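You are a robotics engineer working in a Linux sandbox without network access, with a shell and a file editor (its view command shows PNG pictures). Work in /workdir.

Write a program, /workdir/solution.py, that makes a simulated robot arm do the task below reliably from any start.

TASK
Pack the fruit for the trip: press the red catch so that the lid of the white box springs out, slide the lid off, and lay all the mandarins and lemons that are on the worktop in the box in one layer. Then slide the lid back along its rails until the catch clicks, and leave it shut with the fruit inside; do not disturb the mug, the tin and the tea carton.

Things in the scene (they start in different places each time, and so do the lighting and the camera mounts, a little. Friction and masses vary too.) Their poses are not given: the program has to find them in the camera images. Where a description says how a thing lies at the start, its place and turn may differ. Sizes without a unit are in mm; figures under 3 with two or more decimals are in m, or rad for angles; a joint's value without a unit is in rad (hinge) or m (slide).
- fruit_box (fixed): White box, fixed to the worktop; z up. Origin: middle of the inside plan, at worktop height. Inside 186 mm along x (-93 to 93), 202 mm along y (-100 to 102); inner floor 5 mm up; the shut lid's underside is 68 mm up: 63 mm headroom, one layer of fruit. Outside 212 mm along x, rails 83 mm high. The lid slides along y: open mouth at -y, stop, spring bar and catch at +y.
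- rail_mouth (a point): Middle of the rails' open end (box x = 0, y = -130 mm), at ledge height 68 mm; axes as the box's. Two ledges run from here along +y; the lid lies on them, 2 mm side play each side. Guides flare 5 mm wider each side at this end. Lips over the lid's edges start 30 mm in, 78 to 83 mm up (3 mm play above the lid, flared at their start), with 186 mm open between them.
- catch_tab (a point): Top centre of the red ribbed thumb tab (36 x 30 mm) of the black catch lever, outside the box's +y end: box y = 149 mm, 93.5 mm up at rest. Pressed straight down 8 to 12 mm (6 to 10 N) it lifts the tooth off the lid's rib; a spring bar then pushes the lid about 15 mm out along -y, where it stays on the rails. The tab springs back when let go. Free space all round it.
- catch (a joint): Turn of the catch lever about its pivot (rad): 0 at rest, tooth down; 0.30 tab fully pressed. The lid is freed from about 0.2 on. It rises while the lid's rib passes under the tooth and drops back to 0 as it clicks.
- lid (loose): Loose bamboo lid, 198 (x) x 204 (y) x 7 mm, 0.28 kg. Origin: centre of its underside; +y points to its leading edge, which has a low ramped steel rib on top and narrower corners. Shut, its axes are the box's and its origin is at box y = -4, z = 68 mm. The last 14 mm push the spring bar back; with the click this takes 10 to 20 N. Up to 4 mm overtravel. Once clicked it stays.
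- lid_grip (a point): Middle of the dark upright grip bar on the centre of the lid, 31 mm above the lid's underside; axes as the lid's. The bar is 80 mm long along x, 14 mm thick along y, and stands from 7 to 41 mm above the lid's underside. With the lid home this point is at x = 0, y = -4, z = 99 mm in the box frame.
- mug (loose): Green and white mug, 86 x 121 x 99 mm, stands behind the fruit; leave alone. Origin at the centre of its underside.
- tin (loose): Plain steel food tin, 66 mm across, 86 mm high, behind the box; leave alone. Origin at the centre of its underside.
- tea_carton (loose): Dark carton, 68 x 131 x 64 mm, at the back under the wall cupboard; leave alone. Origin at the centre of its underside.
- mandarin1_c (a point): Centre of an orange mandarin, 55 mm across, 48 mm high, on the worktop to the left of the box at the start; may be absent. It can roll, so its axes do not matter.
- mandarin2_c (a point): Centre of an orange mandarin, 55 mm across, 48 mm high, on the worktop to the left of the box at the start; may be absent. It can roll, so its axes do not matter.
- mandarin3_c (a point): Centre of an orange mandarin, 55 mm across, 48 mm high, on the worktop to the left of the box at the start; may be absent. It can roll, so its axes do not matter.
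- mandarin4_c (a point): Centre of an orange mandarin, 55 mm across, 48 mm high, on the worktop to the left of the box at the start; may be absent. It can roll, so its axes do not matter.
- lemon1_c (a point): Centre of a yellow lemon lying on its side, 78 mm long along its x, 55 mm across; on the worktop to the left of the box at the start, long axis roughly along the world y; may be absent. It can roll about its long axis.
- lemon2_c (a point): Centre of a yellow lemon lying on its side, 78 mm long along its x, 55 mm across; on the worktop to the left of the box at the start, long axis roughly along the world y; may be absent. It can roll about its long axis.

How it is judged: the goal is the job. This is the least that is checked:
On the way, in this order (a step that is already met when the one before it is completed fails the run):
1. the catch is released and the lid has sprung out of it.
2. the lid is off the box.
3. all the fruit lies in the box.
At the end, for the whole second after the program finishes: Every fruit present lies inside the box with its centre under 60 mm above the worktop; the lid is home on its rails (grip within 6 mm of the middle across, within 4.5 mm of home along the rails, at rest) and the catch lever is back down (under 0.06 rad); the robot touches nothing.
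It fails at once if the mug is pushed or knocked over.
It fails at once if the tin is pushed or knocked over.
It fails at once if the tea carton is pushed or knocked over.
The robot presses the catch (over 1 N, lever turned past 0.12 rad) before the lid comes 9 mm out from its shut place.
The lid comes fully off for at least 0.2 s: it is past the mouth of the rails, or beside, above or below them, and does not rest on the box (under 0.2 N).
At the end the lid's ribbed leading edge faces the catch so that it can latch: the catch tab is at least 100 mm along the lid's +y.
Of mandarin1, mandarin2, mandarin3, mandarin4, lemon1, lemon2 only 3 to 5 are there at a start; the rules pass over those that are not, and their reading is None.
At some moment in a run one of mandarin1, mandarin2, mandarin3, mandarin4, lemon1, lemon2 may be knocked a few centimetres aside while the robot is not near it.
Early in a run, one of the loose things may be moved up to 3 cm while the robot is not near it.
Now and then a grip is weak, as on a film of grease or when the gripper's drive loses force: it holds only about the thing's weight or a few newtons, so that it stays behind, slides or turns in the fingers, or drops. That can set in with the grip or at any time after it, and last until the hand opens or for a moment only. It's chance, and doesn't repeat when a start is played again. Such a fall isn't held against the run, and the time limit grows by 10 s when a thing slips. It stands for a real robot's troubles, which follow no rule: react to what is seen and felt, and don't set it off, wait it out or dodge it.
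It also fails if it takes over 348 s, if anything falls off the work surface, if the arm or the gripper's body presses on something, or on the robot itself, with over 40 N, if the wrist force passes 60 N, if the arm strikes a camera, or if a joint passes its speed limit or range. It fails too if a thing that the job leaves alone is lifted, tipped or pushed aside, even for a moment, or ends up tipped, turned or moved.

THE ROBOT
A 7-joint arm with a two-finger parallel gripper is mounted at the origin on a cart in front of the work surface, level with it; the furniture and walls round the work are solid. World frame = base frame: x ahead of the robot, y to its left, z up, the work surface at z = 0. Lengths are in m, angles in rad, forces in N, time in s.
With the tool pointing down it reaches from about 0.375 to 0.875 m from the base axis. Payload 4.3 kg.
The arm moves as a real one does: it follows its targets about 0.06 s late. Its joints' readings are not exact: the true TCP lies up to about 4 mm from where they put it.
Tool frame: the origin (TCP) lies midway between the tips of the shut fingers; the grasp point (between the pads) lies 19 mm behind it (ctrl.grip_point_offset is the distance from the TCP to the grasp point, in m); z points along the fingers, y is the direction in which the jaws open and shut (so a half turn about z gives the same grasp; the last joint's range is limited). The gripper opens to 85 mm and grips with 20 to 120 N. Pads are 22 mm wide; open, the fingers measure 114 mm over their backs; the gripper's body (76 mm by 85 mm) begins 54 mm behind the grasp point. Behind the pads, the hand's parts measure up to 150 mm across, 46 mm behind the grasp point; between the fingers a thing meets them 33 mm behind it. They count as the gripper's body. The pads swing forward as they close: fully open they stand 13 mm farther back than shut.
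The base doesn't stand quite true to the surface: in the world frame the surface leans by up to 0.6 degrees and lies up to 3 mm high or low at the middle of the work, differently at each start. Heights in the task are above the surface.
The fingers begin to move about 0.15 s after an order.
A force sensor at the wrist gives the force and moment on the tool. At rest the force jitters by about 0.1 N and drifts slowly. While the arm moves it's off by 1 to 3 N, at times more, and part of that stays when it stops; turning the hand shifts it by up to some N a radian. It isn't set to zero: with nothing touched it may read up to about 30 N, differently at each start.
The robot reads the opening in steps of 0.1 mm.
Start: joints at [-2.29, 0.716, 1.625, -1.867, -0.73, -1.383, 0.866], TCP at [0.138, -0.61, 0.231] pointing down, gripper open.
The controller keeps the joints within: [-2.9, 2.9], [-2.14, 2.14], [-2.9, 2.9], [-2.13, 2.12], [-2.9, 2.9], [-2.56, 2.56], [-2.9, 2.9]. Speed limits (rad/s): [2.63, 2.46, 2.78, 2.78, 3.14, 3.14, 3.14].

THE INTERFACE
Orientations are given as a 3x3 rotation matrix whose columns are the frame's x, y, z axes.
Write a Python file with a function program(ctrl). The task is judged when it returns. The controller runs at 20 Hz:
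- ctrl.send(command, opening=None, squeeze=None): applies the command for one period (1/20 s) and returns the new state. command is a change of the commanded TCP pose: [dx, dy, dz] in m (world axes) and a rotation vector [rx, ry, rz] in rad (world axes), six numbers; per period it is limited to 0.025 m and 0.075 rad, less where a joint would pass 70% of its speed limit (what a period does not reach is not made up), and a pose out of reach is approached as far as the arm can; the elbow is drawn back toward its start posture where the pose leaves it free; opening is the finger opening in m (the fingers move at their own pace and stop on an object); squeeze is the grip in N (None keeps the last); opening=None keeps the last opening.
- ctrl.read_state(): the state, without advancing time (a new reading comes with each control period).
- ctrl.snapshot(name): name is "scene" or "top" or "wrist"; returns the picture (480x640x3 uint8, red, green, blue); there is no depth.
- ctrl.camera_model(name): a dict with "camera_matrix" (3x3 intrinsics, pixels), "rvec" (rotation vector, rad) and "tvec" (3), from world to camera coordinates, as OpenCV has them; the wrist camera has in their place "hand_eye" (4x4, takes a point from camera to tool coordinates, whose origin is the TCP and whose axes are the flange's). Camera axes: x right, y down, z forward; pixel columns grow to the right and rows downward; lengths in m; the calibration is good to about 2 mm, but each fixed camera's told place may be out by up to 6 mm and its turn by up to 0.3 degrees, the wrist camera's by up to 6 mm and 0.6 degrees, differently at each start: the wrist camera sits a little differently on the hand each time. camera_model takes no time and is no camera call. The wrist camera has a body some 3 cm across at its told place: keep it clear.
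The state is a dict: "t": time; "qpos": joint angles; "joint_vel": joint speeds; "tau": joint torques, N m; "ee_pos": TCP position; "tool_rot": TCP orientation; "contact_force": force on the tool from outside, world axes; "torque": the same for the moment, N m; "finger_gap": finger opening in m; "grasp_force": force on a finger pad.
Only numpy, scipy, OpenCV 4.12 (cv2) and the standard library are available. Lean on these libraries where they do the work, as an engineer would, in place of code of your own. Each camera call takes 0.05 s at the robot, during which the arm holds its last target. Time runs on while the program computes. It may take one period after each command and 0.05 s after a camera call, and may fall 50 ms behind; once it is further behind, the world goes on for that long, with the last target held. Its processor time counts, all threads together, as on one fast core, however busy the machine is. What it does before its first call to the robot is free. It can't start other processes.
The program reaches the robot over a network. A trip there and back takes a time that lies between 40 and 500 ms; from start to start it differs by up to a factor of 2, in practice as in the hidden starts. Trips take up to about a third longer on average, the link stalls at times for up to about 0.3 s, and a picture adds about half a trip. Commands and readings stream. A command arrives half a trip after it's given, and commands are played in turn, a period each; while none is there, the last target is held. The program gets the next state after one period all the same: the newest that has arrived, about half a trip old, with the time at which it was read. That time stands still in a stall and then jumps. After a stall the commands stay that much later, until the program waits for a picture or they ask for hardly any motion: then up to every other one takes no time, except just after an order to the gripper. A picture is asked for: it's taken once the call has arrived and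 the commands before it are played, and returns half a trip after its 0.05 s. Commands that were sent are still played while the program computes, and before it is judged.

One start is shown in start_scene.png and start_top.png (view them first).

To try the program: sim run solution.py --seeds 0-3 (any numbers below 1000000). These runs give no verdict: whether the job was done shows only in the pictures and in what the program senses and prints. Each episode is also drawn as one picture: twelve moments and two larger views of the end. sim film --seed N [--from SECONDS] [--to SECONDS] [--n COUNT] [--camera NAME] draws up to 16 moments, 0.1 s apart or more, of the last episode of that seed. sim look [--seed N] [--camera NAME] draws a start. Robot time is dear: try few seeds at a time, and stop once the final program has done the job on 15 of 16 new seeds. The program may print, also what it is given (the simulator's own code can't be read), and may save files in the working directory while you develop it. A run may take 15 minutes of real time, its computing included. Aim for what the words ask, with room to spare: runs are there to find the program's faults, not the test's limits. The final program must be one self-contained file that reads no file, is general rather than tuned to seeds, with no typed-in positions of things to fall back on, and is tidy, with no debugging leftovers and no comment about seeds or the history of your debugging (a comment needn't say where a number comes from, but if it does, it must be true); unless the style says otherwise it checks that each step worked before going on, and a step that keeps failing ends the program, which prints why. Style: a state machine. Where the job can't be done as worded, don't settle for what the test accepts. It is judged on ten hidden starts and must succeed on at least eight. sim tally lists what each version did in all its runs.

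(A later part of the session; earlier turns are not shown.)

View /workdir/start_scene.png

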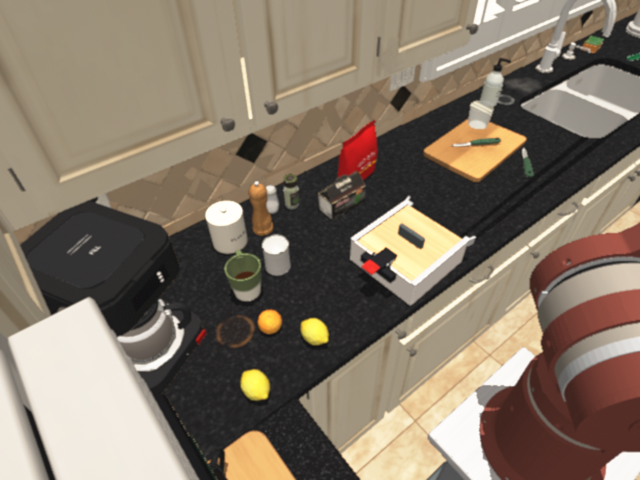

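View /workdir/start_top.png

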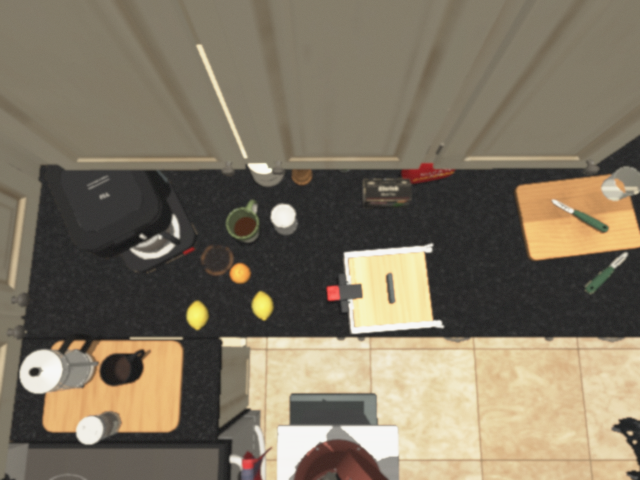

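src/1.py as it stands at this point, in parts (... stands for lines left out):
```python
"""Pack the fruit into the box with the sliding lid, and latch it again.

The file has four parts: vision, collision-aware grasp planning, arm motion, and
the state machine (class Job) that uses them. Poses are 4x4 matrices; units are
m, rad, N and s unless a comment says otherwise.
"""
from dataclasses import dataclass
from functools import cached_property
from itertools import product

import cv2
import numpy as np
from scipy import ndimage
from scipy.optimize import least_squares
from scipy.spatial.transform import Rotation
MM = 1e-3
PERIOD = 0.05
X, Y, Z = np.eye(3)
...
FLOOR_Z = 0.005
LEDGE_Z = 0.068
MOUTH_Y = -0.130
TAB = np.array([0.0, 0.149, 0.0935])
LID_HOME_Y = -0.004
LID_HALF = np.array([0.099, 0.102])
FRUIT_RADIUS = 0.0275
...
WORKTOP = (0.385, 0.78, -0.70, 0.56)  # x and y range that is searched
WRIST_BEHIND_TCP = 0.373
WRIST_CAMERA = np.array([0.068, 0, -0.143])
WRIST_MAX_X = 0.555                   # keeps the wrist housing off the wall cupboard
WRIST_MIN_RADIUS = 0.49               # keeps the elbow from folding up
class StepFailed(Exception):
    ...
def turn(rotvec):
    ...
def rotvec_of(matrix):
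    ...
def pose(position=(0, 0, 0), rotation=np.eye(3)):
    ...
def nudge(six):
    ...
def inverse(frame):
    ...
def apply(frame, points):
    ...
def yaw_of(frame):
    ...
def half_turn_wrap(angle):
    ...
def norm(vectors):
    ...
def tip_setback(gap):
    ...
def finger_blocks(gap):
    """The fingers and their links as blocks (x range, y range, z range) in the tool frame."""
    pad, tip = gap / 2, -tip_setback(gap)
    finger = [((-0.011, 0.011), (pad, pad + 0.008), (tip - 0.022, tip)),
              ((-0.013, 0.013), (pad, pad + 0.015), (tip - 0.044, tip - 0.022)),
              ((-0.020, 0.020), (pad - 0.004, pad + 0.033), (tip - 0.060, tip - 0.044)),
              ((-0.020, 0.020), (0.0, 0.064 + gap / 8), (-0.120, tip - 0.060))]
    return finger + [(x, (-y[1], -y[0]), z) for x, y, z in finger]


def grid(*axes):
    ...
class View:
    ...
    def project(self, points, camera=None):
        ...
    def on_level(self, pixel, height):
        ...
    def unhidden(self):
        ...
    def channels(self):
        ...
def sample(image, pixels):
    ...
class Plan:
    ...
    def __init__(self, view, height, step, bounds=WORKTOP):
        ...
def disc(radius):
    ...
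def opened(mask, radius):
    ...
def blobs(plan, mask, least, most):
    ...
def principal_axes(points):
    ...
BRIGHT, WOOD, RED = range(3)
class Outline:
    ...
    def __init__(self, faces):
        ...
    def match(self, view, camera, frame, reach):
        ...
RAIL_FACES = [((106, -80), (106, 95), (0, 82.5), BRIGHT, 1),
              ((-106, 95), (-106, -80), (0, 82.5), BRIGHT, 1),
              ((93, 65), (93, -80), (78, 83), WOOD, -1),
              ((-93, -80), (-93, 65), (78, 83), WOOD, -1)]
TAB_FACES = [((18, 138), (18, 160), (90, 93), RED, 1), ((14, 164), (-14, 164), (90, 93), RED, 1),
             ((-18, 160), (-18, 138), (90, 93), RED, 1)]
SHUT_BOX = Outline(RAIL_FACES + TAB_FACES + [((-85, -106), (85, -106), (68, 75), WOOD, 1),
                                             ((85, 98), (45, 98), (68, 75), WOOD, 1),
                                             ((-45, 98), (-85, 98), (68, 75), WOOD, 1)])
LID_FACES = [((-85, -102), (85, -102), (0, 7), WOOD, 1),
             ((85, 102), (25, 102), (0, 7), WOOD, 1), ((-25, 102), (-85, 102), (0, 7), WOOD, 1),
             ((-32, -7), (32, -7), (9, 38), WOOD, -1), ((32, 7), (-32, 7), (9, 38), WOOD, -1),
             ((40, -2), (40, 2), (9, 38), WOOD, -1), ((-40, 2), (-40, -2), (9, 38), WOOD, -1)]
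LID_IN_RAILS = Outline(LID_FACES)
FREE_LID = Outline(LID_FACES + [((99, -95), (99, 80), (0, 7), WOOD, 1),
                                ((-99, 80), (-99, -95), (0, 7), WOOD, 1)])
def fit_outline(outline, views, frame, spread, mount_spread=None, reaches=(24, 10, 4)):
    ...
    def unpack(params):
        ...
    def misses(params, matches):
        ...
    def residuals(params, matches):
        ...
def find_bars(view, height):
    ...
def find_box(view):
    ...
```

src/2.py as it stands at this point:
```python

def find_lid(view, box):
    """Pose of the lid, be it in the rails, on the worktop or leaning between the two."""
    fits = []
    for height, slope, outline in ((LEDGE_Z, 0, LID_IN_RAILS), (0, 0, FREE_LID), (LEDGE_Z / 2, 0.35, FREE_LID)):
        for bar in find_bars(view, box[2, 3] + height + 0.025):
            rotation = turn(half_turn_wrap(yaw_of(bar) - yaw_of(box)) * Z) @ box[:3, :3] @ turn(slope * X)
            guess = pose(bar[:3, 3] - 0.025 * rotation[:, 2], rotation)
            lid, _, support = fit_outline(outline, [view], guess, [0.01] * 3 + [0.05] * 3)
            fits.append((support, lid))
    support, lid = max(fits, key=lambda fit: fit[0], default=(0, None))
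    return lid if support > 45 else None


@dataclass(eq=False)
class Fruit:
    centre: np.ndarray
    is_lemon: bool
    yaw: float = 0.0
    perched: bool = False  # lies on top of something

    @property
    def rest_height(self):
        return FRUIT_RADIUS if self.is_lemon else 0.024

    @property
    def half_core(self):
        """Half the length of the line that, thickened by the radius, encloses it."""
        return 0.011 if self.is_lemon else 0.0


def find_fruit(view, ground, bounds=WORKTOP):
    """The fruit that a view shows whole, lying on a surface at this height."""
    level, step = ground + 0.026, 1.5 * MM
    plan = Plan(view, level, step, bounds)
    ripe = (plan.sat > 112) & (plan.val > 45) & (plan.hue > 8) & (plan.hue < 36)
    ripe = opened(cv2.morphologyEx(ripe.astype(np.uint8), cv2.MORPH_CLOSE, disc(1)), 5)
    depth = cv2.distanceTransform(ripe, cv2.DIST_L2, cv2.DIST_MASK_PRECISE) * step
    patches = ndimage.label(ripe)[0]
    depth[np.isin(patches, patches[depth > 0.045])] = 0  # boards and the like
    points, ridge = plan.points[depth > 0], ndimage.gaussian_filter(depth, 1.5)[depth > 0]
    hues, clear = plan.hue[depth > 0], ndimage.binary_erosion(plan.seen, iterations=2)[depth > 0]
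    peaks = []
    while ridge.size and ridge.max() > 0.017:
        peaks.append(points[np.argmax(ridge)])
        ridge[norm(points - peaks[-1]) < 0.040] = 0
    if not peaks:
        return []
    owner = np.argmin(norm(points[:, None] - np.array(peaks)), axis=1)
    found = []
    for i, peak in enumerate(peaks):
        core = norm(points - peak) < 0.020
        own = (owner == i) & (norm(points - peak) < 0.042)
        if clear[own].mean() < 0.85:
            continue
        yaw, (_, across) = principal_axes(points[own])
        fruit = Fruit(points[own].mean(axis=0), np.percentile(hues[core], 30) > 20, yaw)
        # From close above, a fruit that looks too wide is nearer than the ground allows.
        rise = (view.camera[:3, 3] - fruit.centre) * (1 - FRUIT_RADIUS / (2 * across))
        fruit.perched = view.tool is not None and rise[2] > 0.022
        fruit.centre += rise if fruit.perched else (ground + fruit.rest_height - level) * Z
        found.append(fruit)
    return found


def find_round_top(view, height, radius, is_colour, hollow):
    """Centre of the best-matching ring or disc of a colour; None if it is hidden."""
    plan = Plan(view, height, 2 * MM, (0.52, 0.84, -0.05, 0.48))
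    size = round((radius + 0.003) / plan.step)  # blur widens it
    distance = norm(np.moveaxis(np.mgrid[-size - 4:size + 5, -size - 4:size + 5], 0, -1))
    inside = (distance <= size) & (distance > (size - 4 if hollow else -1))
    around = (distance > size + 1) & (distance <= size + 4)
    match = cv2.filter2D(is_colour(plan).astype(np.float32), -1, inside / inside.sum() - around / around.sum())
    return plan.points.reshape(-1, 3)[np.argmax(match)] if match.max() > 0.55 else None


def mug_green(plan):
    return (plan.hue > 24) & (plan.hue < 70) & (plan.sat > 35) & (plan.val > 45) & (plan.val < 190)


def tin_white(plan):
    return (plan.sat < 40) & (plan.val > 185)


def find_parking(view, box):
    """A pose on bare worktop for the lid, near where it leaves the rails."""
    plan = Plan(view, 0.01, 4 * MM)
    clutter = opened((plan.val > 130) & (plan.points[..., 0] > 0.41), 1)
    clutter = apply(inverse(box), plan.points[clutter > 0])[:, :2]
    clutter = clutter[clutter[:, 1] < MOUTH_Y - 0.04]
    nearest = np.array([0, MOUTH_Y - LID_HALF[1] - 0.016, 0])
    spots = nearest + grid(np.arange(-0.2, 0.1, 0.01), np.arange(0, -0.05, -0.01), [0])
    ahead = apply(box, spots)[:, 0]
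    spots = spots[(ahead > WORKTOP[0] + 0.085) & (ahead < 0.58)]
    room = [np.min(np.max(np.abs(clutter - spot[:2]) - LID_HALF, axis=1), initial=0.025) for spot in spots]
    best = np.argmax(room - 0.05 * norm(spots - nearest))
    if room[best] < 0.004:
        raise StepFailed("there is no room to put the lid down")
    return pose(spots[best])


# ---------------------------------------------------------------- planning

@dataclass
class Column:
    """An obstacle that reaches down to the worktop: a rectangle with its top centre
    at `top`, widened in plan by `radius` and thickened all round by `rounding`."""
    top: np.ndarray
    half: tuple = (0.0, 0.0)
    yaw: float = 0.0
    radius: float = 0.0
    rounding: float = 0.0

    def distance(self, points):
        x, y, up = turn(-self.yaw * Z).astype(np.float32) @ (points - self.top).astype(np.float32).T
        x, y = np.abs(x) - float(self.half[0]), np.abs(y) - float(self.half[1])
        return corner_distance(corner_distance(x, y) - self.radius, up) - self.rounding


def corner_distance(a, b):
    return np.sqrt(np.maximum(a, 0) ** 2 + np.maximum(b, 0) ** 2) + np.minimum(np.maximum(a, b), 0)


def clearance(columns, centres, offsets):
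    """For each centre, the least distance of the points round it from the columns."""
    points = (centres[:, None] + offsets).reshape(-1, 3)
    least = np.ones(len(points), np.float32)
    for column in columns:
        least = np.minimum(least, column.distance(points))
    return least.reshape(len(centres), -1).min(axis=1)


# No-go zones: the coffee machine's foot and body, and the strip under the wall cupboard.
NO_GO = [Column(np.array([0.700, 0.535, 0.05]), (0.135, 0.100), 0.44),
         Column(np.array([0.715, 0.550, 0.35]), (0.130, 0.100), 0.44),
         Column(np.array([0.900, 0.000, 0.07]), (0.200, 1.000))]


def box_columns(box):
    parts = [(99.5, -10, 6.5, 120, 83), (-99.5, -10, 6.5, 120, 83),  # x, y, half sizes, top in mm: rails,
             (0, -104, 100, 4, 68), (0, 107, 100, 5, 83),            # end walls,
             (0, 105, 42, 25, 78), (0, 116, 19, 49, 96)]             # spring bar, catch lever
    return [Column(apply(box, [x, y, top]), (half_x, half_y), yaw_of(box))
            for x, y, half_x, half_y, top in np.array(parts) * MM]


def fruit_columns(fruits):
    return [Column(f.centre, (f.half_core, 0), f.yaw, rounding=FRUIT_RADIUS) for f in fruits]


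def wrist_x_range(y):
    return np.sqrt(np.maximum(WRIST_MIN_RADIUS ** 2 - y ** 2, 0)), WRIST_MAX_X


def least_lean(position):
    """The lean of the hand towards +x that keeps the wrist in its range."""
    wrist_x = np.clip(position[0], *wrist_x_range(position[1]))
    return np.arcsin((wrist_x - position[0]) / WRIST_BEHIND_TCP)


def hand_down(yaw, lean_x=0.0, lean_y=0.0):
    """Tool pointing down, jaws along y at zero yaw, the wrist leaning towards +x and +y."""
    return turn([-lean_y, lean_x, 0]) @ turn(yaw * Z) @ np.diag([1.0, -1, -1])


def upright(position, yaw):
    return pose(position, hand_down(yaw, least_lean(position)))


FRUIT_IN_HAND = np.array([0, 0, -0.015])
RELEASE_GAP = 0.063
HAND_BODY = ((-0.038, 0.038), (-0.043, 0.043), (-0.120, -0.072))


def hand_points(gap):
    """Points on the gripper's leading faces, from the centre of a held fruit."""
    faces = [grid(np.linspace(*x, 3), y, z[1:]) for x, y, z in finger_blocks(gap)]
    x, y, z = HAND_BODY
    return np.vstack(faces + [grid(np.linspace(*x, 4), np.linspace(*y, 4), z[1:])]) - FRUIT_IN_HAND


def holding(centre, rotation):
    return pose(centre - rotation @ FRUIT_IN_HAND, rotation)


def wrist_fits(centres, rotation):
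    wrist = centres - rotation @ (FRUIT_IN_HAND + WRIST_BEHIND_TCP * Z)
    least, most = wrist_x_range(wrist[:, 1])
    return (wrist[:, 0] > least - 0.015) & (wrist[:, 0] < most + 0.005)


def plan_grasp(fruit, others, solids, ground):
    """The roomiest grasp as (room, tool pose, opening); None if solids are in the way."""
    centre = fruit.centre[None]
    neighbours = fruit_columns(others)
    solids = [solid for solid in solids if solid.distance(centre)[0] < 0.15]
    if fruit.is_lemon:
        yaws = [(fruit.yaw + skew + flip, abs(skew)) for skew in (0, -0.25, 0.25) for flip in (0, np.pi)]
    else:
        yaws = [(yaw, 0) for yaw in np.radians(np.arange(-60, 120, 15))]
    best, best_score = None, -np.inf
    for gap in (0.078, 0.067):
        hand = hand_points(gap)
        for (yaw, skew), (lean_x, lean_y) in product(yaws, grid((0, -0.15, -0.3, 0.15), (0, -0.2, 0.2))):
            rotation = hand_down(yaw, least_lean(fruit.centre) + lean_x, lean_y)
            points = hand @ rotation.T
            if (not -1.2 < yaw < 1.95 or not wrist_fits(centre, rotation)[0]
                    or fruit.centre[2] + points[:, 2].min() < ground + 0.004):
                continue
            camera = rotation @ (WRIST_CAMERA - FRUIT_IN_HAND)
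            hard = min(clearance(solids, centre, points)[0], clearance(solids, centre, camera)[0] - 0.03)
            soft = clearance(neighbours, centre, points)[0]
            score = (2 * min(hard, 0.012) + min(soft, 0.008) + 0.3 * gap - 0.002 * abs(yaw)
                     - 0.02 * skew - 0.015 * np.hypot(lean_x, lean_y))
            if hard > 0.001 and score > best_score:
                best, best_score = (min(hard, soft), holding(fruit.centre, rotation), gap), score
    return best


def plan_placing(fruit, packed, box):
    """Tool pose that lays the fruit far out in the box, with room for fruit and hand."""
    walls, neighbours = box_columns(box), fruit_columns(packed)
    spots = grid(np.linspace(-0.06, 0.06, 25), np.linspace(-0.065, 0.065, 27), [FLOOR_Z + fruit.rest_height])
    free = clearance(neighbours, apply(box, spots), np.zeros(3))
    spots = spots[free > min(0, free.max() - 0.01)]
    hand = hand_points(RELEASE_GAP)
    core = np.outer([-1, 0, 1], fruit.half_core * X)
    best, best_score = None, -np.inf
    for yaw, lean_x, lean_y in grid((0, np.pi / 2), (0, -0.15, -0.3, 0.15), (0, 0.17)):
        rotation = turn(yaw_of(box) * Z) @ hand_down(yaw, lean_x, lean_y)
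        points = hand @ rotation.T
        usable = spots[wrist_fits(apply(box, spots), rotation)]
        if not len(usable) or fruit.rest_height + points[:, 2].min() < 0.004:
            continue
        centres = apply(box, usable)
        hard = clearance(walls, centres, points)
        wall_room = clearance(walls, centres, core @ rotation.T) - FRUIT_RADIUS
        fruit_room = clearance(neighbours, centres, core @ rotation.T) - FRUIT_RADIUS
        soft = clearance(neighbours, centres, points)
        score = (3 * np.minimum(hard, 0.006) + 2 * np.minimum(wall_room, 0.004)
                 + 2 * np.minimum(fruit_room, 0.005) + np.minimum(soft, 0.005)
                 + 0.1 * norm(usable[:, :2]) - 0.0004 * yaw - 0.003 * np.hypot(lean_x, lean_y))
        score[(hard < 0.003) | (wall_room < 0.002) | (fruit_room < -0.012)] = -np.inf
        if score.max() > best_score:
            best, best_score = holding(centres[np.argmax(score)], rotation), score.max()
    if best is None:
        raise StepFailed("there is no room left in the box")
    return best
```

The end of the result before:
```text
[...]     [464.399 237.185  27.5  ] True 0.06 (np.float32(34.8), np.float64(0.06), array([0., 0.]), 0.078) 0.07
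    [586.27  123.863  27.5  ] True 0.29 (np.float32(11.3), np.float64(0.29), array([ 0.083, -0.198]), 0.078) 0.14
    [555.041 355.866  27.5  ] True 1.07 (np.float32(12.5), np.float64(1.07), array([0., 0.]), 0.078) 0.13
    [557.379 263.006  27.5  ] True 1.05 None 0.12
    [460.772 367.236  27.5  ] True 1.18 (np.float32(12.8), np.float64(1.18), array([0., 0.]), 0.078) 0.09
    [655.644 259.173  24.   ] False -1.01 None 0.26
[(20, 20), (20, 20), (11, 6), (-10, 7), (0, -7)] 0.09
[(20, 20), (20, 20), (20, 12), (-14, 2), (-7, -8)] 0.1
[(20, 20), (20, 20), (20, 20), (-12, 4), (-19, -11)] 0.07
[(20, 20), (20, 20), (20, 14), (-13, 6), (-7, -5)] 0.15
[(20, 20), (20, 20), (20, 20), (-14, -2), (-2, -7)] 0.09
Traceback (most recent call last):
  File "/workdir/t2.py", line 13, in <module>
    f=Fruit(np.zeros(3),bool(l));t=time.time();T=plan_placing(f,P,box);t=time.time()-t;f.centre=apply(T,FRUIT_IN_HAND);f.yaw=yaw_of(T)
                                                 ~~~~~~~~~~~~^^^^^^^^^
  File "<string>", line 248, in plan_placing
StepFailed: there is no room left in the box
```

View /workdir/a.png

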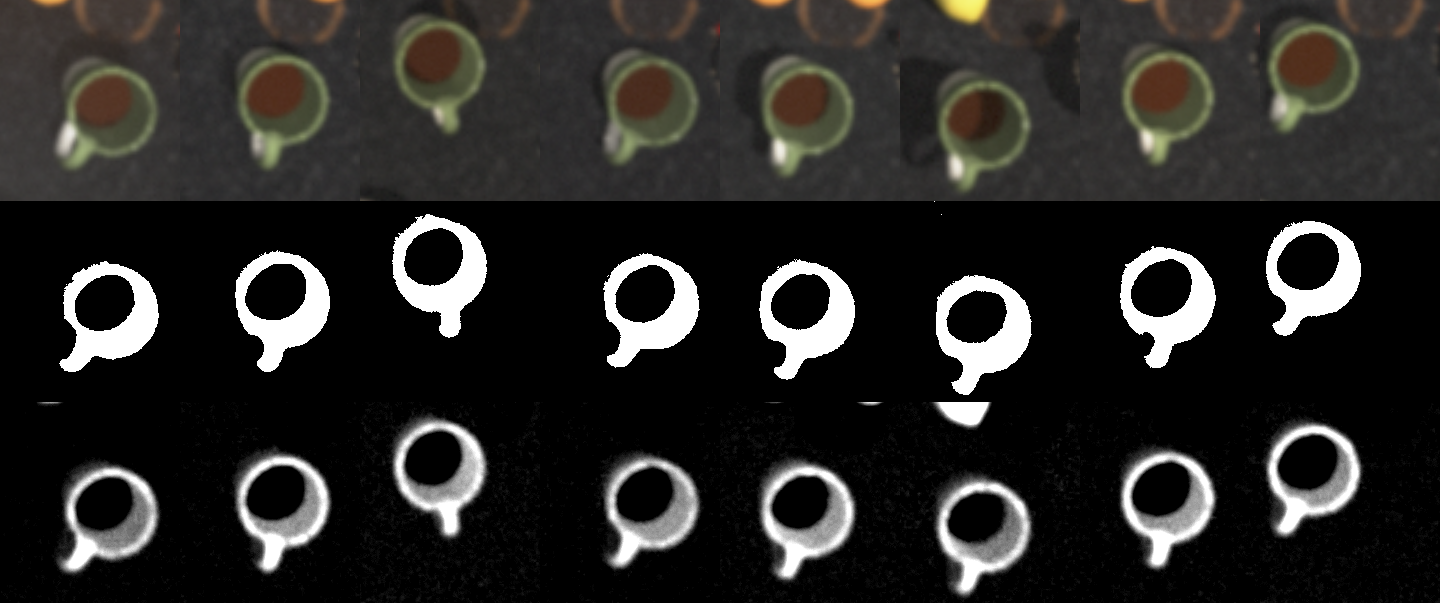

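```bash
cd /workdir; python3 - <<'E'
s=open('src/1.py').read()
s=s.replace('(tip - 0.060, tip - 0.044)','(tip - 0.072, tip - 0.044)').replace('(-0.120, tip - 0.060)','(-0.120, tip - 0.072)')
open('src/1.py','w').write(s)
s=open('src/2.py').read()
s=s.replace("        core = norm(points - peak) < 0.020\n","").replace("np.percentile(hues[core], 30) > 20","np.percentile(hues[own], 15) > 19").replace("if clear[own].mean() < 0.85:","if clear[own].mean() < 0.85 or np.median(hues[own]) < 12:")
s=s.replace("(0, 0.17)):","(0, 0.2)):").replace("0.1 * norm(usable[:, :2]) - 0.0004 * yaw - 0.003","0.06 * (np.abs(usable[:, 0]) - usable[:, 1]) - 0.0004 * yaw - 0.003")
open('src/2.py','w').write(s)
E
python3 t2.py | cut -c1-150
cat > src/3.py <<'E'

# ------------------------------------------------------------------ motion

class Arm:
    """Smooth, guarded motion and settled pictures over the lagging link."""

    ACCELERATION = 0.55
    TURN_RATE = 0.9
    SQUEEZE = 30.0
    BUMP = 30.0

    def __init__(self, ctrl):
        self.ctrl = ctrl
        self.state = ctrl.read_state()
        self.fresh = True
        self.target = self.tool
        self.bias = self.state["contact_force"]
        self.matrices, self.mounts = {}, {}
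        for name in ("top", "scene", "wrist"):
            model = ctrl.camera_model(name)
            self.matrices[name] = model["camera_matrix"]
            self.mounts[name] = (model["hand_eye"] if name == "wrist"
                                 else inverse(pose(model["tvec"], turn(model["rvec"]))))

    @property
    def tool(self):
        return pose(self.state["ee_pos"], self.state["tool_rot"])

    @property
    def force(self):
        return self.state["contact_force"] - self.bias

    @property
    def gap(self):
        return self.state["finger_gap"]

    def step(self, target, opening=None):
        command = np.r_[(target - self.target)[:3, 3], rotvec_of(target @ inverse(self.target))]
        state = self.ctrl.send(command, opening, None if opening is None else self.SQUEEZE)
        self.fresh, self.state, self.target = state["t"] > self.state["t"], state, target

    def hold(self, seconds):
        """Stand still; returns the readings taken meanwhile."""
        states = [self.state]
        while self.state["t"] < states[0]["t"] + seconds:
            self.step(self.target)
            states.append(self.state)
        return states

    def settle(self, tolerance=0.001):
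        self.hold(0.25)
        for _ in range(12):
            positions = np.array([state["ee_pos"] for state in self.hold(0.12)])
            if norm(np.ptp(positions, axis=0)) < tolerance / 4 and norm(positions[-1] - self.target[:3, 3]) < tolerance:
                return

    def tare(self):
        self.bias = np.mean([state["contact_force"] for state in self.hold(0.15)], axis=0)

    def move(self, *waypoints, speed=0.3):
        """Follow minimum-jerk legs through the waypoints, rounding off the corners."""
        start, legs, end = self.target, [], 0.0
        for here, there in zip((start, *waypoints), waypoints):
            shift, spin = (there - here)[:3, 3], rotvec_of(there @ inverse(here))
            sweep = max(norm(shift), WRIST_BEHIND_TCP * norm(spin[:2]), 0.15 * norm(spin))
            duration = max(1.875 * norm(shift) / speed, 1.875 * norm(spin) / self.TURN_RATE,
                           np.sqrt(5.8 * sweep / self.ACCELERATION), PERIOD)
            begin = end - 0.35 * min(duration, legs[-1][1]) if legs else 0.0
            legs.append((begin, duration, shift, spin))
            end = begin + duration
        limit = max(self.BUMP, norm(self.force) + 10)
        for now in np.arange(PERIOD, end + PERIOD, PERIOD):
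            target = start
            for begin, duration, shift, spin in legs:
                u = np.clip((now - begin) / duration, 0, 1)
                done = u ** 3 * (10 - 15 * u + 6 * u ** 2)
                target = pose(target[:3, 3] + done * shift, turn(done * spin) @ target[:3, :3])
            self.step(target)
            if norm(self.force) > limit:
                raise StepFailed("the hand ran into something")

    def travel(self, goal, height):
        """Go to the goal by way of this height, or higher."""
        self.move(at_least(self.target, height), at_least(goal, height), goal)

    def feel_down(self, distance, speed, threshold):
        """Lower the hand until it is pushed up; returns the height of the touch, or None."""
        lowest, rate = self.target[2, 3] - distance, 0.0
        while self.force[2] < threshold and self.target[2, 3] > lowest + 1e-6:
            rate = min(speed, rate + speed / 5)
            self.step(shifted(self.target, -Z * self.fresh * min(rate * PERIOD, self.target[2, 3] - lowest)))
        states = [self.state] if self.force[2] >= threshold else self.hold(0.4)
        return next((s["ee_pos"][2] for s in states if (s["contact_force"] - self.bias)[2] >= threshold), None)

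    def set_jaws(self, opening):
        self.step(self.target, opening)

    def work_jaws(self, opening):
        """Move the fingers and wait until they have stopped."""
        self.set_jaws(opening)
        self.hold(0.5)
        for _ in range(10):
            if np.ptp([state["finger_gap"] for state in self.hold(0.15)]) < 0.3 * MM and (
                    abs(self.gap - opening) < 0.002 or self.gap > opening and self.state["grasp_force"] > 0.5):
                return

    def look(self, name):
        if name != "wrist":
            view = View(self.ctrl.snapshot(name), self.matrices[name], self.mounts[name])
            self.state = self.ctrl.read_state()
            return view
        self.settle()
        image = self.ctrl.snapshot(name)
        self.state = self.ctrl.read_state()
        return View(image, self.matrices[name], self.tool @ self.mounts[name], self.tool, self.gap)


def shifted(frame, shift):
    return pose(frame[:3, 3] + shift, frame[:3, :3])


def at_least(frame, height):
    return shifted(frame, max(0.0, height - frame[2, 3]) * Z)


def viewpoint(point, yaw, height, back=0.045):
    """Tool pose from which the wrist camera sees a point clear of the fingers."""
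    return upright([*point[:2], height] - turn(yaw * Z) @ (back * X), yaw)


# ----------------------------------------------------------- state machine

CARRY_Z = 0.150
BAR_GAP = 0.045
TCP_ON_LID = np.array([0, 0, 0.014])
RIDE = 0.0015                       # height of the sliding lid above the ledges
LID_AT_MOUTH = MOUTH_Y - LID_HALF[1]


class Job:
    """Each state is a method that does a step, checks it and returns the next state."""

    def __init__(self, ctrl):
        self.arm = Arm(ctrl)
        self.setbacks = Counter()
        self.box = None
        self.parking = None       # where the lid waits, in the box frame
        self.bystanders = {}
        self.total = 0
        self.loose, self.packed = [], []
        self.fruit = None         # the one being handled
        self.lid_in_hand = None
        self.closing = False

    def run(self):
        state = self.survey
        while state is not None:
            print(f"{self.arm.state['t']:6.1f} s  {state.__name__}")
            state = state()

    def retry(self, state, why, limit=3):
        self.setbacks[why] += 1
        if self.setbacks[why] > limit:
            raise StepFailed(why)
        print(f"          {why}")
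        return state

    # States: finding the box and releasing the catch.

    def survey(self):
        view = self.arm.look("top")
        self.box = find_box(view)
        if self.box is None:
            return self.retry(self.survey, "the box is not in sight")
        self.parking = find_parking(view, self.box)
        self.note_bystanders(view)
        self.loose = self.loose_in(view)
        self.total = len(self.loose)
        if not self.loose or "mug" not in self.bystanders:
            return self.retry(self.survey, "the fruit or the mug is not in sight")
        return self.calibrate

    def calibrate(self):
        """Fit the box's pose and the wrist camera's mounting to views from three sides."""
        arm, views = self.arm, []
        for swing, height in ((-0.9, 0.24), (0.0, 0.24), (0.9, 0.22)):
            arm.move(viewpoint(self.box[:3, 3], yaw_of(self.box) + swing, height))
            views.append(arm.look("wrist"))
        box, mount, support = fit_outline(SHUT_BOX, views, self.box, [0.01, 0.01, 0.003, 0.007, 0.007, 0.03],
                                          [0.003] * 3 + [0.006] * 3, (24, 12, 6, 3))
        if support < 70:
            return self.retry(self.calibrate, "the wrist camera does not make out the box")
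        arm.mounts["wrist"] = arm.mounts["wrist"] @ mount
        arm.mounts["top"] = shifted(arm.mounts["top"], apply(box, TAB) - apply(self.box, TAB))
        self.box = box
        return self.press_catch

    def press_catch(self):
        """Feel for the tab and press it a set depth, short of its hard stop."""
        arm = self.arm
        above = upright(apply(self.box, TAB + [0, 0.005, 0.012]), yaw_of(self.box))
        arm.set_jaws(0.0)
        arm.travel(above, CARRY_Z)
        arm.settle()
        arm.tare()
        touch = arm.feel_down(0.024, 0.007, 1.8)
        if touch is None:
            arm.move(at_least(above, CARRY_Z))
            return self.retry(self.calibrate, "the finger missed the tab")
        arm.feel_down(arm.target[2, 3] - (touch - 0.0075), 0.007, 14)
        arm.feel_down(0.0018 + MM * self.setbacks["the lid did not spring out"], 0.0025, 14)
        arm.move(above, speed=0.05)
        if not self.setbacks["the lid did not spring out"]:
            # Turning the hand cannot tell the camera's height from the box's; the touch can.
            error = touch - 0.011 * abs(above[2, 0]) - apply(self.box, TAB)[2]
            self.box = shifted(self.box, error * Z)
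            arm.mounts["wrist"] = shifted(arm.mounts["wrist"], -error * Z)
        self.lid = self.on_rails(LID_HOME_Y - 0.015, 0)
        return self.grip_lid

    # States: handling the lid.

    def grip_lid(self):
        arm = self.arm
        arm.set_jaws(BAR_GAP)
        if not self.sight_lid():
            return self.retry(self.search_lid, "the lid is not where it was")
        place = self.in_box(self.lid)
        if not self.closing and place[1, 3] > LID_HOME_Y - 0.007:
            return self.retry(self.press_catch, "the lid did not spring out")
        # One lean, about the jaws' axis, has to serve along the whole of the rails.
        leans = [least_lean(lid[:3, 3]) for lid in (self.lid, self.on_rails(LID_HOME_Y), self.on_rails(LID_AT_MOUTH))]
        lean = min(leans) if min(leans) < 0 else max(leans)
        grasp = self.lid @ pose(TCP_ON_LID, hand_down(0, lean))
        arm.move(shifted(grasp, 0.045 * self.lid[:3, 2]), grasp, speed=0.1)
        arm.settle()
        arm.tare()
        arm.work_jaws(0.0)
        self.lid_in_hand = inverse(grasp) @ self.lid
        if not self.has_lid():
            self.release_lid()
            return self.retry(self.grip_lid, "the grip on the lid does not hold")
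        nose = apply(place, LID_HALF[1] * Y)
        if nose[1] > MOUTH_Y - 0.003 and nose[2] > LEDGE_Z - 0.012:
            self.level_lid(nose[1] - LID_HALF[1])
            return self.slide_on if self.closing and nose[1] > MOUTH_Y + 0.04 else self.slide_off
        # A lid that fell may lie under the ledges' ends.
        clear = shifted(grasp, 0.01 * Z - max(0.0, nose[1] - MOUTH_Y + 0.012) * self.box[:3, 1])
        arm.move(shifted(grasp, 0.01 * Z), clear, speed=0.08)
        return self.offer_lid if self.closing else self.park_lid

    def search_lid(self):
        self.stand_back()
        bars = find_bars(self.arm.look("top"), 0.05)
        if not bars:
            return self.retry(self.search_lid, "the lid is not in sight", 1)
        self.lid = min(bars, key=lambda bar: norm((bar - self.lid)[:3, 3]))
        return self.grip_lid

    def slide_off(self):
        if not self.slide(LID_AT_MOUTH - 0.012, 0.03, 20):
            return self.retry(self.regrip_lid, "the lid stuck or slipped on its way out")
        return self.park_lid

    def park_lid(self):
        arm = self.arm
        if not self.measure_grip(FREE_LID):
            return self.retry(self.regrip_lid, "the lid dropped")
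        spot = self.carrying(self.box @ self.parking @ pose(0.006 * Z))
        arm.move(at_least(spot, arm.target[2, 3]), shifted(spot, 0.025 * Z), speed=0.15)
        if not self.measure_grip(FREE_LID):
            return self.retry(self.regrip_lid, "the lid dropped")
        arm.move(self.carrying(self.box @ self.parking @ pose(0.005 * Z)), speed=0.04)
        arm.settle()
        arm.tare()
        if arm.feel_down(0.014, 0.0025, 1.8) is None:
            return self.retry(self.regrip_lid, "the lid did not meet the worktop")
        self.release_lid()
        return self.grip_lid if self.closing else self.choose_fruit

    def regrip_lid(self):
        self.release_lid()
        return self.grip_lid

    def offer_lid(self):
        """Bring the lid's leading edge over the ledges' ends and down to the rails."""
        arm, taken = self.arm, self.lid_in_hand
        before = self.carrying(self.on_rails(LID_AT_MOUTH - 0.012, 0.006))
        arm.move(at_least(arm.target, before[2, 3]), before, speed=0.15)
        if not self.measure_grip(FREE_LID):
            return self.retry(self.regrip_lid, "the lid dropped")
        slip = inverse(taken) @ self.lid_in_hand
        if norm(slip[:3, 3]) > 0.006 or norm(rotvec_of(slip)) > 0.04:
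            return self.retry(self.park_lid, "the lid slipped in the fingers")
        arm.move(self.carrying(self.on_rails(LID_AT_MOUTH + 0.010, 0.005)),
                 self.carrying(self.on_rails(LID_AT_MOUTH + 0.012)), speed=0.03)
        return self.slide_on

    def slide_on(self):
        if self.slide(LID_HOME_Y - 0.018, 0.03, 16) and self.has_lid():
            return self.latch
        return self.retry(self.back_out, "the lid stuck or slipped on its way in")

    def back_out(self):
        """Take the lid off again, and see whether fruit was in its way."""
        if not self.has_lid():
            return self.regrip_lid
        self.closing = False
        return self.slide_off

    def latch(self):
        self.slide(LID_HOME_Y + 0.0025, 0.005, 28)
        self.arm.move(shifted(self.arm.target, -0.002 * self.box[:3, 1]), speed=0.01)
        self.release_lid()
        if not self.sight_lid() or self.in_box(self.lid)[1, 3] < LID_HOME_Y - 0.004:
            return self.retry(self.grip_lid, "the catch did not click")
        return self.finish

    def finish(self):
        print(f"Done: {len(self.packed)} pieces of fruit are in the box and the lid is latched.")

    # States: packing the fruit.

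    def choose_fruit(self):
        """Lemons go first, as they need the most room, unless they are hemmed in."""
        if not self.loose:
            return self.check_box
        self.note_bystanders(self.arm.look("top"))
        queue = sorted(self.loose, key=lambda fruit: (not fruit.is_lemon, fruit.centre[0]))
        rooms = []
        for fruit in queue:
            grasp = self.grasp_for(fruit)
            rooms.append(-np.inf if grasp is None else grasp[0])
            if rooms[-1] > 0.003:
                break
        self.fruit = queue[np.argmax(rooms)]
        return self.aim_at_fruit

    def aim_at_fruit(self):
        arm, expected = self.arm, self.fruit.centre
        arm.set_jaws(0.078)
        arm.travel(viewpoint(expected, 0.0, CARRY_Z, 0.035), CARRY_Z)
        x, y, _ = expected
        seen = self.loose_in(arm.look("wrist"), (max(x - 0.14, 0.36), x + 0.14, y - 0.16, y + 0.16))
        self.fruit = min(seen, key=lambda fruit: norm(fruit.centre - expected), default=None)
        if self.fruit is None or norm(self.fruit.centre - expected) > 0.065:
            return self.retry(self.search_fruit, "a fruit is not where it was")
        self.loose = seen + [old for old in self.loose if old.centre is not expected
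                             and all(norm(old.centre - new.centre) > 0.045 for new in seen)]
        if norm(self.fruit.centre - expected) > 0.022:
            return self.retry(self.aim_at_fruit, "a fruit has moved", 8)
        return self.pick_fruit

    def pick_fruit(self):
        arm, plan = self.arm, self.grasp_for(self.fruit)
        if plan is None:
            return self.retry(self.choose_fruit, "a fruit cannot be reached without touching other things")
        _, grasp, opening = plan
        arm.set_jaws(opening)
        arm.move(at_least(grasp, CARRY_Z - 0.02), grasp, speed=0.13)
        arm.settle(0.0015)
        arm.work_jaws(0.0)
        gripped = self.has_fruit()
        if not gripped:
            arm.work_jaws(opening)
        arm.move(at_least(grasp, CARRY_Z), speed=0.2)
        if not (gripped and self.has_fruit()):
            return self.retry(self.aim_at_fruit if self.fruit in self.loose else self.check_box,
                              "a fruit stayed behind or dropped", 5)
        self.loose = [fruit for fruit in self.loose if fruit is not self.fruit]
        self.packed = [fruit for fruit in self.packed if fruit is not self.fruit]
        return self.place_fruit

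    def place_fruit(self):
        arm = self.arm
        if self.packed:
            seen = self.look_into_box(0.075)
            missed = [old for old in self.packed if all(norm(old.centre - new.centre) > 0.04 for new in seen)]
            self.packed = seen + missed[:max(0, len(self.packed) - len(seen))]
        spot = plan_placing(self.fruit, self.packed, self.box)
        arm.move(at_least(spot, CARRY_Z - 0.01))
        if not self.has_fruit():
            return self.retry(self.check_box, "a fruit stayed behind or dropped", 5)
        arm.move(shifted(spot, 0.014 * Z), speed=0.1)
        arm.settle(0.002)
        arm.tare()
        arm.feel_down(0.0135, 0.007, 3.0)
        arm.work_jaws(max(RELEASE_GAP, arm.gap + 0.006))
        return self.check_box

    def check_box(self):
        """Count what lies in the box, and see that it is all in one layer."""
        self.packed = self.look_into_box(0.045)
        self.fruit = next((fruit for fruit in self.packed if fruit.perched), None)
        if self.fruit is not None:
            return self.retry(self.pick_fruit, "a fruit lies on top of the others")
        if len(self.packed) + len(self.loose) < self.total:
            return self.retry(self.search_fruit, "a fruit is missing")
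        if self.loose:
            return self.choose_fruit
        self.closing = True
        return self.grip_lid

    def search_fruit(self):
        self.stand_back()
        self.loose = self.loose_in(self.arm.look("top"))
        return self.choose_fruit

    # Helpers: looking.

    def in_box(self, frame):
        return inverse(self.box) @ frame

    def is_inside(self, fruit):
        return np.all(np.abs(apply(inverse(self.box), fruit.centre)[:2]) < 0.095)

    def loose_in(self, view, bounds=WORKTOP):
        return [fruit for fruit in find_fruit(view, self.box[2, 3], bounds) if not self.is_inside(fruit)
                and clearance(self.bystanders.values(), fruit.centre[None], np.zeros(3))[0] > 0]

    def look_into_box(self, back):
        x, y, z = self.box[:3, 3]
        self.arm.travel(viewpoint((x, y), yaw_of(self.box), CARRY_Z + 0.03, back), CARRY_Z - 0.02)
        fruits = find_fruit(self.arm.look("wrist"), z + FLOOR_Z, (x - 0.13, x + 0.13, y - 0.13, y + 0.13))
        return [fruit for fruit in fruits if self.is_inside(fruit)]

    def note_bystanders(self, view):
        for name, height, radius, colour, hollow in (("mug", 0.099, 0.043, mug_green, True),
                                                     ("tin", 0.086, 0.033, tin_white, False)):
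            top = find_round_top(view, self.box[2, 3] + height, radius, colour, hollow)
            if top is not None:
                self.bystanders[name] = Column(top, radius=radius, rounding=0.006)

    def stand_back(self):
        """Swing the arm out of the top camera's sight of the worktop."""
        position = self.home[:3, 3]
        self.arm.move(at_least(self.arm.target, CARRY_Z + 0.03), upright([0.5, position[1] / 2, position[2]], -0.5), self.home)

    def grasp_for(self, fruit):
        others = [other for other in self.loose + self.packed if other is not fruit]
        solids = NO_GO + box_columns(self.box) + list(self.bystanders.values())
        return plan_grasp(fruit, others, solids, self.box[2, 3])

    # Helpers: the lid.

    def on_rails(self, y, lift=RIDE):
        return self.box @ pose([0, y, LEDGE_Z + lift])

    def carrying(self, lid):
        """The tool pose that puts the held lid at this pose."""
        return lid @ inverse(self.lid_in_hand)

    def has_lid(self):
        return 0.010 < self.arm.gap < 0.020

    def has_fruit(self):
        return 0.040 < self.arm.gap < 0.066

    def sight_lid(self):
        """Look down on the lid and update its pose; False if it is not seen."""
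        self.arm.travel(viewpoint(self.lid[:3, 3], yaw_of(self.box), max(self.lid[2, 3] + 0.1, CARRY_Z)), CARRY_Z)
        lid = find_lid(self.arm.look("wrist"), self.box)
        if lid is None:
            return False
        place = self.in_box(lid)
        if norm(place[:2, 2]) < 0.02:  # too slight a tilt to be real
            place = pose(place[:3, 3], turn(yaw_of(place) * Z))
        self.lid = self.box @ place
        return True

    def measure_grip(self, outline):
        """Update the lid's pose in the hand from a picture; False if it is gone."""
        view = self.arm.look("wrist")
        lid, _, support = fit_outline(outline, [view], view.tool @ self.lid_in_hand,
                                      [0.01, 0.002, 0.01, 0.003, 0.1, 0.003], reaches=(40, 20, 8, 4))
        if not self.has_lid() or support < 25:
            return False
        self.lid_in_hand = inverse(view.tool) @ lid
        return True

    def level_lid(self, y):
        """Lift the gripped lid just off the ledges, first squaring it up if it hangs askew."""
        if norm(rotvec_of(self.in_box(self.lid))) > 0.025:
            self.arm.move(self.carrying(self.on_rails(y)), speed=0.02)
        else:
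            self.arm.move(shifted(self.arm.target, (RIDE + 0.5 * MM) * Z), speed=0.01)
        self.arm.settle()

    def slide(self, goal_y, speed, limit):
        """Run the lid along the rails, yielding sideways and in height to what is felt.

        Returns False if the grip is lost or the push along the rails passes the limit.
        """
        arm, axes = self.arm, self.box[:3, :3]
        way = goal_y - self.in_box(arm.target @ self.lid_in_hand)[1, 3]
        heading, left, rate = np.sign(way), abs(way), 0.0
        while left > 1e-6:
            force = arm.force @ axes
            if not self.has_lid() or -heading * force[1] > limit or norm(force) > limit + 15:
                lead = (arm.target - arm.tool)[:3, 3] @ axes[:, 1]
                arm.step(shifted(arm.target, -lead * axes[:, 1]))
                arm.hold(0.6)
                return False
            load = force - np.clip(force, -3.5, 3.5)
            wanted = min(speed / (1 + norm(load[::2]) / 3), np.sqrt(0.05 * left))
            rate = np.clip(wanted, rate - 0.008, rate + 0.0015)
            advance = min(rate * PERIOD, left)
            left -= advance
            give = np.array([0.15, 0, 0.07]) * MM * PERIOD * load * arm.fresh
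            arm.step(shifted(arm.target, axes @ (give + heading * advance * Y)))
        arm.settle()
        return True

    def release_lid(self):
        arm = self.arm
        self.lid = arm.tool @ self.lid_in_hand
        arm.work_jaws(BAR_GAP)


def program(ctrl):
    cv2.setNumThreads(1)
    try:
        Job(ctrl).run()
    except StepFailed as failure:
        print(f"Giving up: {failure}.")
E
sed -i 's/^from dataclasses/from collections import Counter\n&/' src/1.py
sed -i 's/^        self.lid_in_hand = None/        self.lid = None           # where the lid was last seen or left\n&/; s/^        self.setbacks = Counter()/        self.home = self.arm.tool\n&/' src/3.py
cat > src/dev.py <<'E'

# ---- development harness
import pickle, time, traceback
np.set_printoptions(suppress=True,linewidth=200,precision=2)
six=lambda T:np.r_[T[:3,3]*1e3,np.degrees(rotvec_of(T))]
LOG=[];SHOTS=[];G={}
_step,_look,_fit,_feel,_ff,_pp=Arm.step,Arm.look,fit_outline,Arm.feel_down,find_fruit,plan_placing
def step(self,t,o=None): _step(self,t,o);LOG.append((t,self.state,self.bias))
def look(self,n):
    v=_look(self,n);SHOTS.append((self.state['t'],n,cv2.imencode('.png',v.image)[1],v.matrix,v.camera,v.tool,v.gap));return v
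def fit_outline(o,v,*a,**k):
    r=_fit(o,v,*a,**k);print('     fit',six(r[0] if o is SHUT_BOX else G['j'].in_box(r[0])),six(r[1]) if o is SHUT_BOX else '',round(r[2]));return r
def feel(self,*a):
    z=self.target[2,3];r=_feel(self,*a);print('     feel',a,r and round((z-r)*1e3,1),self.force);return r
def find_fruit(v,*a):
    r=_ff(v,*a);print('     fruit',[(*(apply(inverse(G['j'].box),f.centre)*1e3).round().astype(int).tolist(),'ML'[int(f.is_lemon)]+'P'*int(f.perched)) for f in r]);return r
def plan_placing(f,p,b):
    r=_pp(f,p,b);print('     place',apply(inverse(b)@r,FRUIT_IN_HAND)*1e3,round(yaw_of(inverse(b)@r),2),-r[:2,2],'gap',round(G['j'].arm.gap*1e3,1));return r
Arm.step,Arm.look,Arm.feel_down=step,look,feel
def program(ctrl):
    cv2.setNumThreads(1);j=G['j']=Job(ctrl);key=int(abs(ctrl.camera_model('top')['tvec'][0])*1e7);print('key',key)
    try: j.run()
    except StepFailed as f: print('Giving up',f)
    finally: pickle.dump(dict(log=LOG,shots=SHOTS,box=j.box),open('d/r_%d.pkl'%key,'wb'))
E
cat > mk.sh <<'E'
cat src/1.py src/2.py src/3.py > solution.py; cat solution.py src/dev.py > dev.py
E
sh mk.sh; time sim run dev.py --seeds 3
```

```text
[0.69  0.31  0.099] [0.756 0.158 0.086] [ 480.443 -429.016   -0.       0.       0.      -2.353] 0.1286628246307373
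    [457.85  319.238  27.5  ] True -0.2 (np.float32(50.6), np.float64(-0.2), array([0., 0.]), 0.078) 0.07
    [555.593 357.028  24.   ] False 1.21 (np.float32(17.0), np.float64(0.0), array([0.002, 0.   ]), 0.078) 0.36
    [454.448 147.794  27.5  ] True 0.29 (np.float32(64.3), np.float64(0.29), array([-0.034,  0.   ]), 0.078) 0.05
    [568.716 262.155  24.   ] False 0.75 (np.float32(16.8), np.float64(0.0), array([0.037, 0.   ]), 0.078) 0.31
    [565.904 157.507  24.   ] False 0.26 (np.float32(23.9), np.float64(0.0), array([0.029, 0.   ]), 0.078) 0.26
[0.678 0.302 0.099] [0.75  0.156 0.086] [ 544.198 -367.368   -0.       0.       0.      -5.75 ] 0.08837199211120605
    [566.581 361.08   24.   ] False 1.04 (np.float32(14.1), np.float64(0.0), array([0.031, 0.   ]), 0.078) 0.36
    [466.368 364.659  24.   ] False 1.19 (np.float32(57.6), np.float64(0.0), array([0., 0.]), 0.078) 0.24
    [588.325 115.556  27.5  ] True 0.0 (np.float32(12.0), np.float64(0.01), array([ 0.089, -0.198]), 0.067) 0.1
[0.644 0.278 0.099] [0.71  0.148 0.086] [ 577.639 -301.326   -0.       0.       0.       9.88 ] 0.10755372047424316
    [474.956 314.586  27.5  ] True -0.19 (np.float32(31.0), np.float64(-0.19), array([0., 0.]), 0.078) 0.11
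    [541.025 213.483  27.5  ] True -0.35 (np.float32(15.1), np.float64(-0.35), array([0.149, 0.   ]), 0.078) 0.08
    [551.792 373.029  24.   ] False 1.26 (np.float32(14.9), np.float64(-0.26), array([0., 0.]), 0.078) 0.4
    [452.46  164.407  24.   ] False 1.29 (np.float32(29.3), np.float64(0.0), array([-0.024,  0.   ]), 0.078) 0.26
[0.68  0.31  0.099] [0.752 0.134 0.086] [ 555.1   -418.398   -0.       0.       0.       1.981] 0.07953071594238281
    [551.341 167.222  24.   ] False 1.06 (np.float32(62.5), np.float64(0.0), array([0., 0.]), 0.078) 0.22
    [449.742 356.131  24.   ] False 1.22 (np.float32(19.8), np.float64(0.0), array([0., 0.]), 0.078) 0.16
    [452.736 258.227  24.   ] False 1.08 (np.float32(19.8), np.float64(0.0), array([0., 0.]), 0.078) 0.14
[0.688 0.286 0.099] [0.744 0.136 0.086] [ 526.503 -395.9     -0.       0.       0.     -11.339] 0.08523750305175781
    [483.249 307.666  27.5  ] True 0.47 (np.float32(26.7), np.float64(0.47), array([0., 0.]), 0.078) 0.09
    [571.695 362.913  24.   ] False 1.04 (np.float32(11.7), np.float64(0.0), array([0.045, 0.   ]), 0.078) 0.38
    [569.274 260.904  24.   ] False 1.07 (np.float32(20.4), np.float64(0.0), array([0.038, 0.   ]), 0.078) 0.36
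    [557.631 159.297  24.   ] False 0.77 (np.float32(22.6), np.float64(0.0), array([0.007, 0.   ]), 0.078) 0.29
    [460.434 172.977  24.   ] False 1.28 (np.float32(40.8), np.float64(0.0), array([0., 0.]), 0.078) 0.12
[0.702 0.282 0.099] [0.758 0.144 0.086] [ 513.492 -391.064   -0.       0.       0.      -9.368] 0.10799908638000488
    [564.588 167.138  24.   ] False 1.02 (np.float32(17.7), np.float64(0.0), array([0.026, 0.   ]), 0.078) 0.45
    [560.302 356.228  24.   ] False 1.2 (np.float32(9.5), np.float64(-0.26), array([0.014, 0.   ]), 0.078) 0.48
    [455.641 169.913  24.   ] False 1.16 (np.float32(19.6), np.float64(0.0), array([-0.011,  0.   ]), 0.078) 0.18
    [459.466 267.494  24.   ] False 1.19 (np.float32(19.6), np.float64(0.0), array([0., 0.]), 0.078) 0.21
    [574.971 270.01   27.5  ] True 0.32 (np.float32(10.8), np.float64(0.32), array([0.054, 0.   ]), 0.078) 0.13
[0.674 0.286 0.099] [0.708 0.126 0.086] [ 498.689 -306.049   -0.       0.       0.      -5.028] 0.08290815353393555
    [566.064 268.211  24.   ] False 1.05 (np.float32(17.1), np.float64(0.0), array([0.03, 0.  ]), 0.078) 0.25
    [453.48  269.167  24.   ] False 1.16 (np.float32(8.3), np.float64(0.52), array([0., 0.]), 0.078) 0.15
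    [468.762 352.581  27.5  ] True 0.46 (np.float32(17.4), np.float64(0.46), array([0., 0.]), 0.078) 0.07
[0.648 0.252 0.099] [0.728 0.142 0.086] [ 477.535 -332.903   -0.       0.       0.      -9.762] 0.09626507759094238
    [464.399 237.185  27.5  ] True 0.06 (np.float32(44.8), np.float64(0.06), array([0., 0.]), 0.078) 0.07
    [586.27  123.863  27.5  ] True 0.29 (np.float32(11.3), np.float64(0.29), array([ 0.083, -0.198]), 0.078) 0.13
    [555.041 355.866  24.   ] False 1.07 (np.float32(15.2), np.float64(0.0), array([0., 0.]), 0.078) 0.39
    [557.379 263.006  24.   ] False 1.05 (np.float32(12.5), np.float64(-0.02), array([0.155, 0.198]), 0.078) 0.32
    [460.772 367.236  24.   ] False 1.18 (np.float32(40.4), np.float64(0.0), array([0., 0.]), 0.078) 0.22
[(20, 20), (20, 20), (16, 8), (-22, -1), (-20, -9)] 0.11
[(20, 20), (20, 20), (18, 9), (-16, 0), (-21, -9)] 0.12
seed 3: ran (268.08 s, 1.02 s of it while the program computed)
  peaks (forces smoothed over 0.04 s; joint_speed as a share of its limit): {'wrist_N': 38.14, 'joint_speed': 0.84}
  printed:
    key 535414
       0.0 s  survey
         fruit [(7, 338, 24, 'M'), (-89, 530, 24, 'M'), (-89, 432, 24, 'M')]
       0.2 s  calibrate
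         fit [ 560.41 -167.95   -0.08    0.08   -0.73    2.01] [-0.83  2.9   0.52  0.47  0.05 -0.03] 150
      10.0 s  press_catch
         feel (0.024, 0.007, 1.8) 15.9 [-0.24  0.69  2.48]
         feel (np.float64(0.005172837942848965), 0.007, 14) None [1.72 3.92 3.84]
         feel (0.0018, 0.0025, 14) None [0.92 3.33 3.69]
      19.6 s  grip_lid
         fit [ -1.44 -22.26  66.37  -0.04  -0.37   0.09]  90
         fit [ -0.08 -22.31  65.94  -0.11  -1.34   0.14]  82
         fit [ -0.05 -22.3   65.97  -0.08  -1.34   0.13]  83
      26.8 s  slide_off
      36.6 s  park_lid
         fit [  -1.94 -244.55   67.5     0.06   -0.51    0.13]  66
         fit [  -9.49 -248.22   31.59    0.05    0.19    0.03]  78
         feel (0.014, 0.0025, 1.8) 7.5 [-0.32  0.34  2.  ]
      46.1 s  choose_fruit
      46.5 s  aim_at_fruit
         fruit [(-108, 488, 25, 'M'), (-87, 544, 25, 'M')]
      54.5 s  pick_fruit
      61.7 s  place_fruit
         place [-45. -50.  29.] -0.0 [-0.01  0.2 ] gap 50.6
         feel (0.0135, 0.007, 3.0) 11.1 [0.28 0.2  9.08]
      70.7 s  check_box
         fruit [(-45, -57, 30, 'M')]
      74.9 s  choose_fruit
      75.1 s  aim_at_fruit
         fruit [(-108, 487, 25, 'M')]
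      80.6 s  pick_fruit
      87.9 s  place_fruit
         fruit [(-118, -7, 31, 'M'), (-45, -57, 30, 'M')]
         place [ 50. -40.  29.] 0.02 [-0.16  0.19] gap 49.5
         feel (0.0135, 0.007, 3.0) 10.4 [ 0.42 -0.   10.47]
     100.5 s  check_box
         fruit [(-44, -57, 30, 'M'), (52, -47, 28, 'M')]
     104.7 s  choose_fruit
     105.0 s  aim_at_fruit
         fruit []
              a fruit is not where it was
     110.3 s  search_fruit
         fruit [(7, 338, 24, 'M'), (-43, -58, 25, 'M'), (53, -47, 23, 'M')]
     116.6 s  choose_fruit
     116.8 s  aim_at_fruit
         fruit [(6, 339, 27, 'L')]
     125.0 s  pick_fruit
     131.6 s  place_fruit
         fruit [(-114, -6, 30, 'M'), (-44, -57, 30, 'M'), (50, -47, 28, 'M')]
         place [-20.   10.   32.5] 1.57 [-0. -0.] gap 51.1
         feel (0.0135, 0.007, 3.0) None [-0.16  0.06 -0.37]
     144.1 s  check_box
         fruit [(-45, -57, 30, 'M'), (51, -47, 28, 'M'), (-21, 9, 29, 'M')]
     150.8 s  grip_lid
         fit [  -9.48 -248.89   -2.1    -0.03    0.03    0.06]  124
         fit [  -9.48 -248.89   -2.08    0.01    0.03    0.06]  125
     160.9 s  offer_lid
         fit [  -1.84 -246.48   73.     -0.02   -0.33    0.01]  65
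     166.0 s  slide_on
     179.8 s  latch
         fit [ -0.12 -18.16  66.5   -0.1   -0.41   0.05]  88
         fit [  0.93 -18.21  66.13  -0.18  -1.31   0.14]  98
         fit [  0.96 -18.21  66.18  -0.14  -1.3    0.12]  99
              the catch did not click
     192.8 s  grip_lid
         fit [ -0.08 -18.28  66.59  -0.01  -0.39   0.03]  88
         fit [  0.99 -18.3   66.23  -0.05  -1.25   0.09]  96
         fit [  1.   -18.3   66.26  -0.02  -1.23   0.08]  96
     203.1 s  slide_on
     205.8 s  latch
         fit [ -0.63 -18.52  66.45  -0.11  -0.38   0.07]  90
         fit [  0.57 -18.58  66.03  -0.2   -1.32   0.17]  97
         fit [  0.57 -18.58  66.06  -0.16  -1.31   0.15]  97
              the catch did not click
     218.6 s  grip_lid
         fit [ -0.72 -18.6   66.47  -0.02  -0.42   0.04]  88
         fit [  0.48 -18.64  66.12  -0.06  -1.34   0.13]  90
         fit [  0.46 -18.63  66.17  -0.02  -1.31   0.11]  95
     228.7 s  slide_on
     231.4 s  latch
         fit [ -0.84 -18.56  66.43  -0.12  -0.41   0.06]  90
         fit [  0.4  -18.63  66.    -0.22  -1.38   0.17]  90
         fit [  0.44 -18.63  66.05  -0.17  -1.37   0.16]  92
              the catch did not click
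     242.6 s  grip_lid
         fit [ -0.93 -18.63  66.41  -0.02  -0.41   0.03]  88
         fit [  0.25 -18.67  66.08  -0.07  -1.32   0.12]  91
         fit [  0.28 -18.66  66.12  -0.03  -1.3    0.1 ]  92
     252.6 s  slide_on
     255.4 s  latch
         fit [ -1.24 -18.56  66.44  -0.12  -0.39   0.03]  90
         fit [  0.16 -18.64  65.93  -0.23  -1.44   0.14]  82
         fit [  0.19 -18.64  65.98  -0.18  -1.43   0.14]  80
    Giving up the catch did not click
seed 3 drawn, picture: /workdir/pics/film_11_3.png
1 run
Traceback (most recent call last):
  File "/workdir/t2.py", line 13, in <module>
    f=Fruit(np.zeros(3),bool(l));t=time.time();T=plan_placing(f,P,box);t=time.time()-t;f.centre=apply(T,FRUIT_IN_HAND);f.yaw=yaw_of(T)
                                                 ~~~~~~~~~~~~^^^^^^^^^
  File "<string>", line 246, in plan_placing
StepFailed: there is no room left in the box

real	10m54.628s
user	0m0.073s
sys	0m0.018s
```

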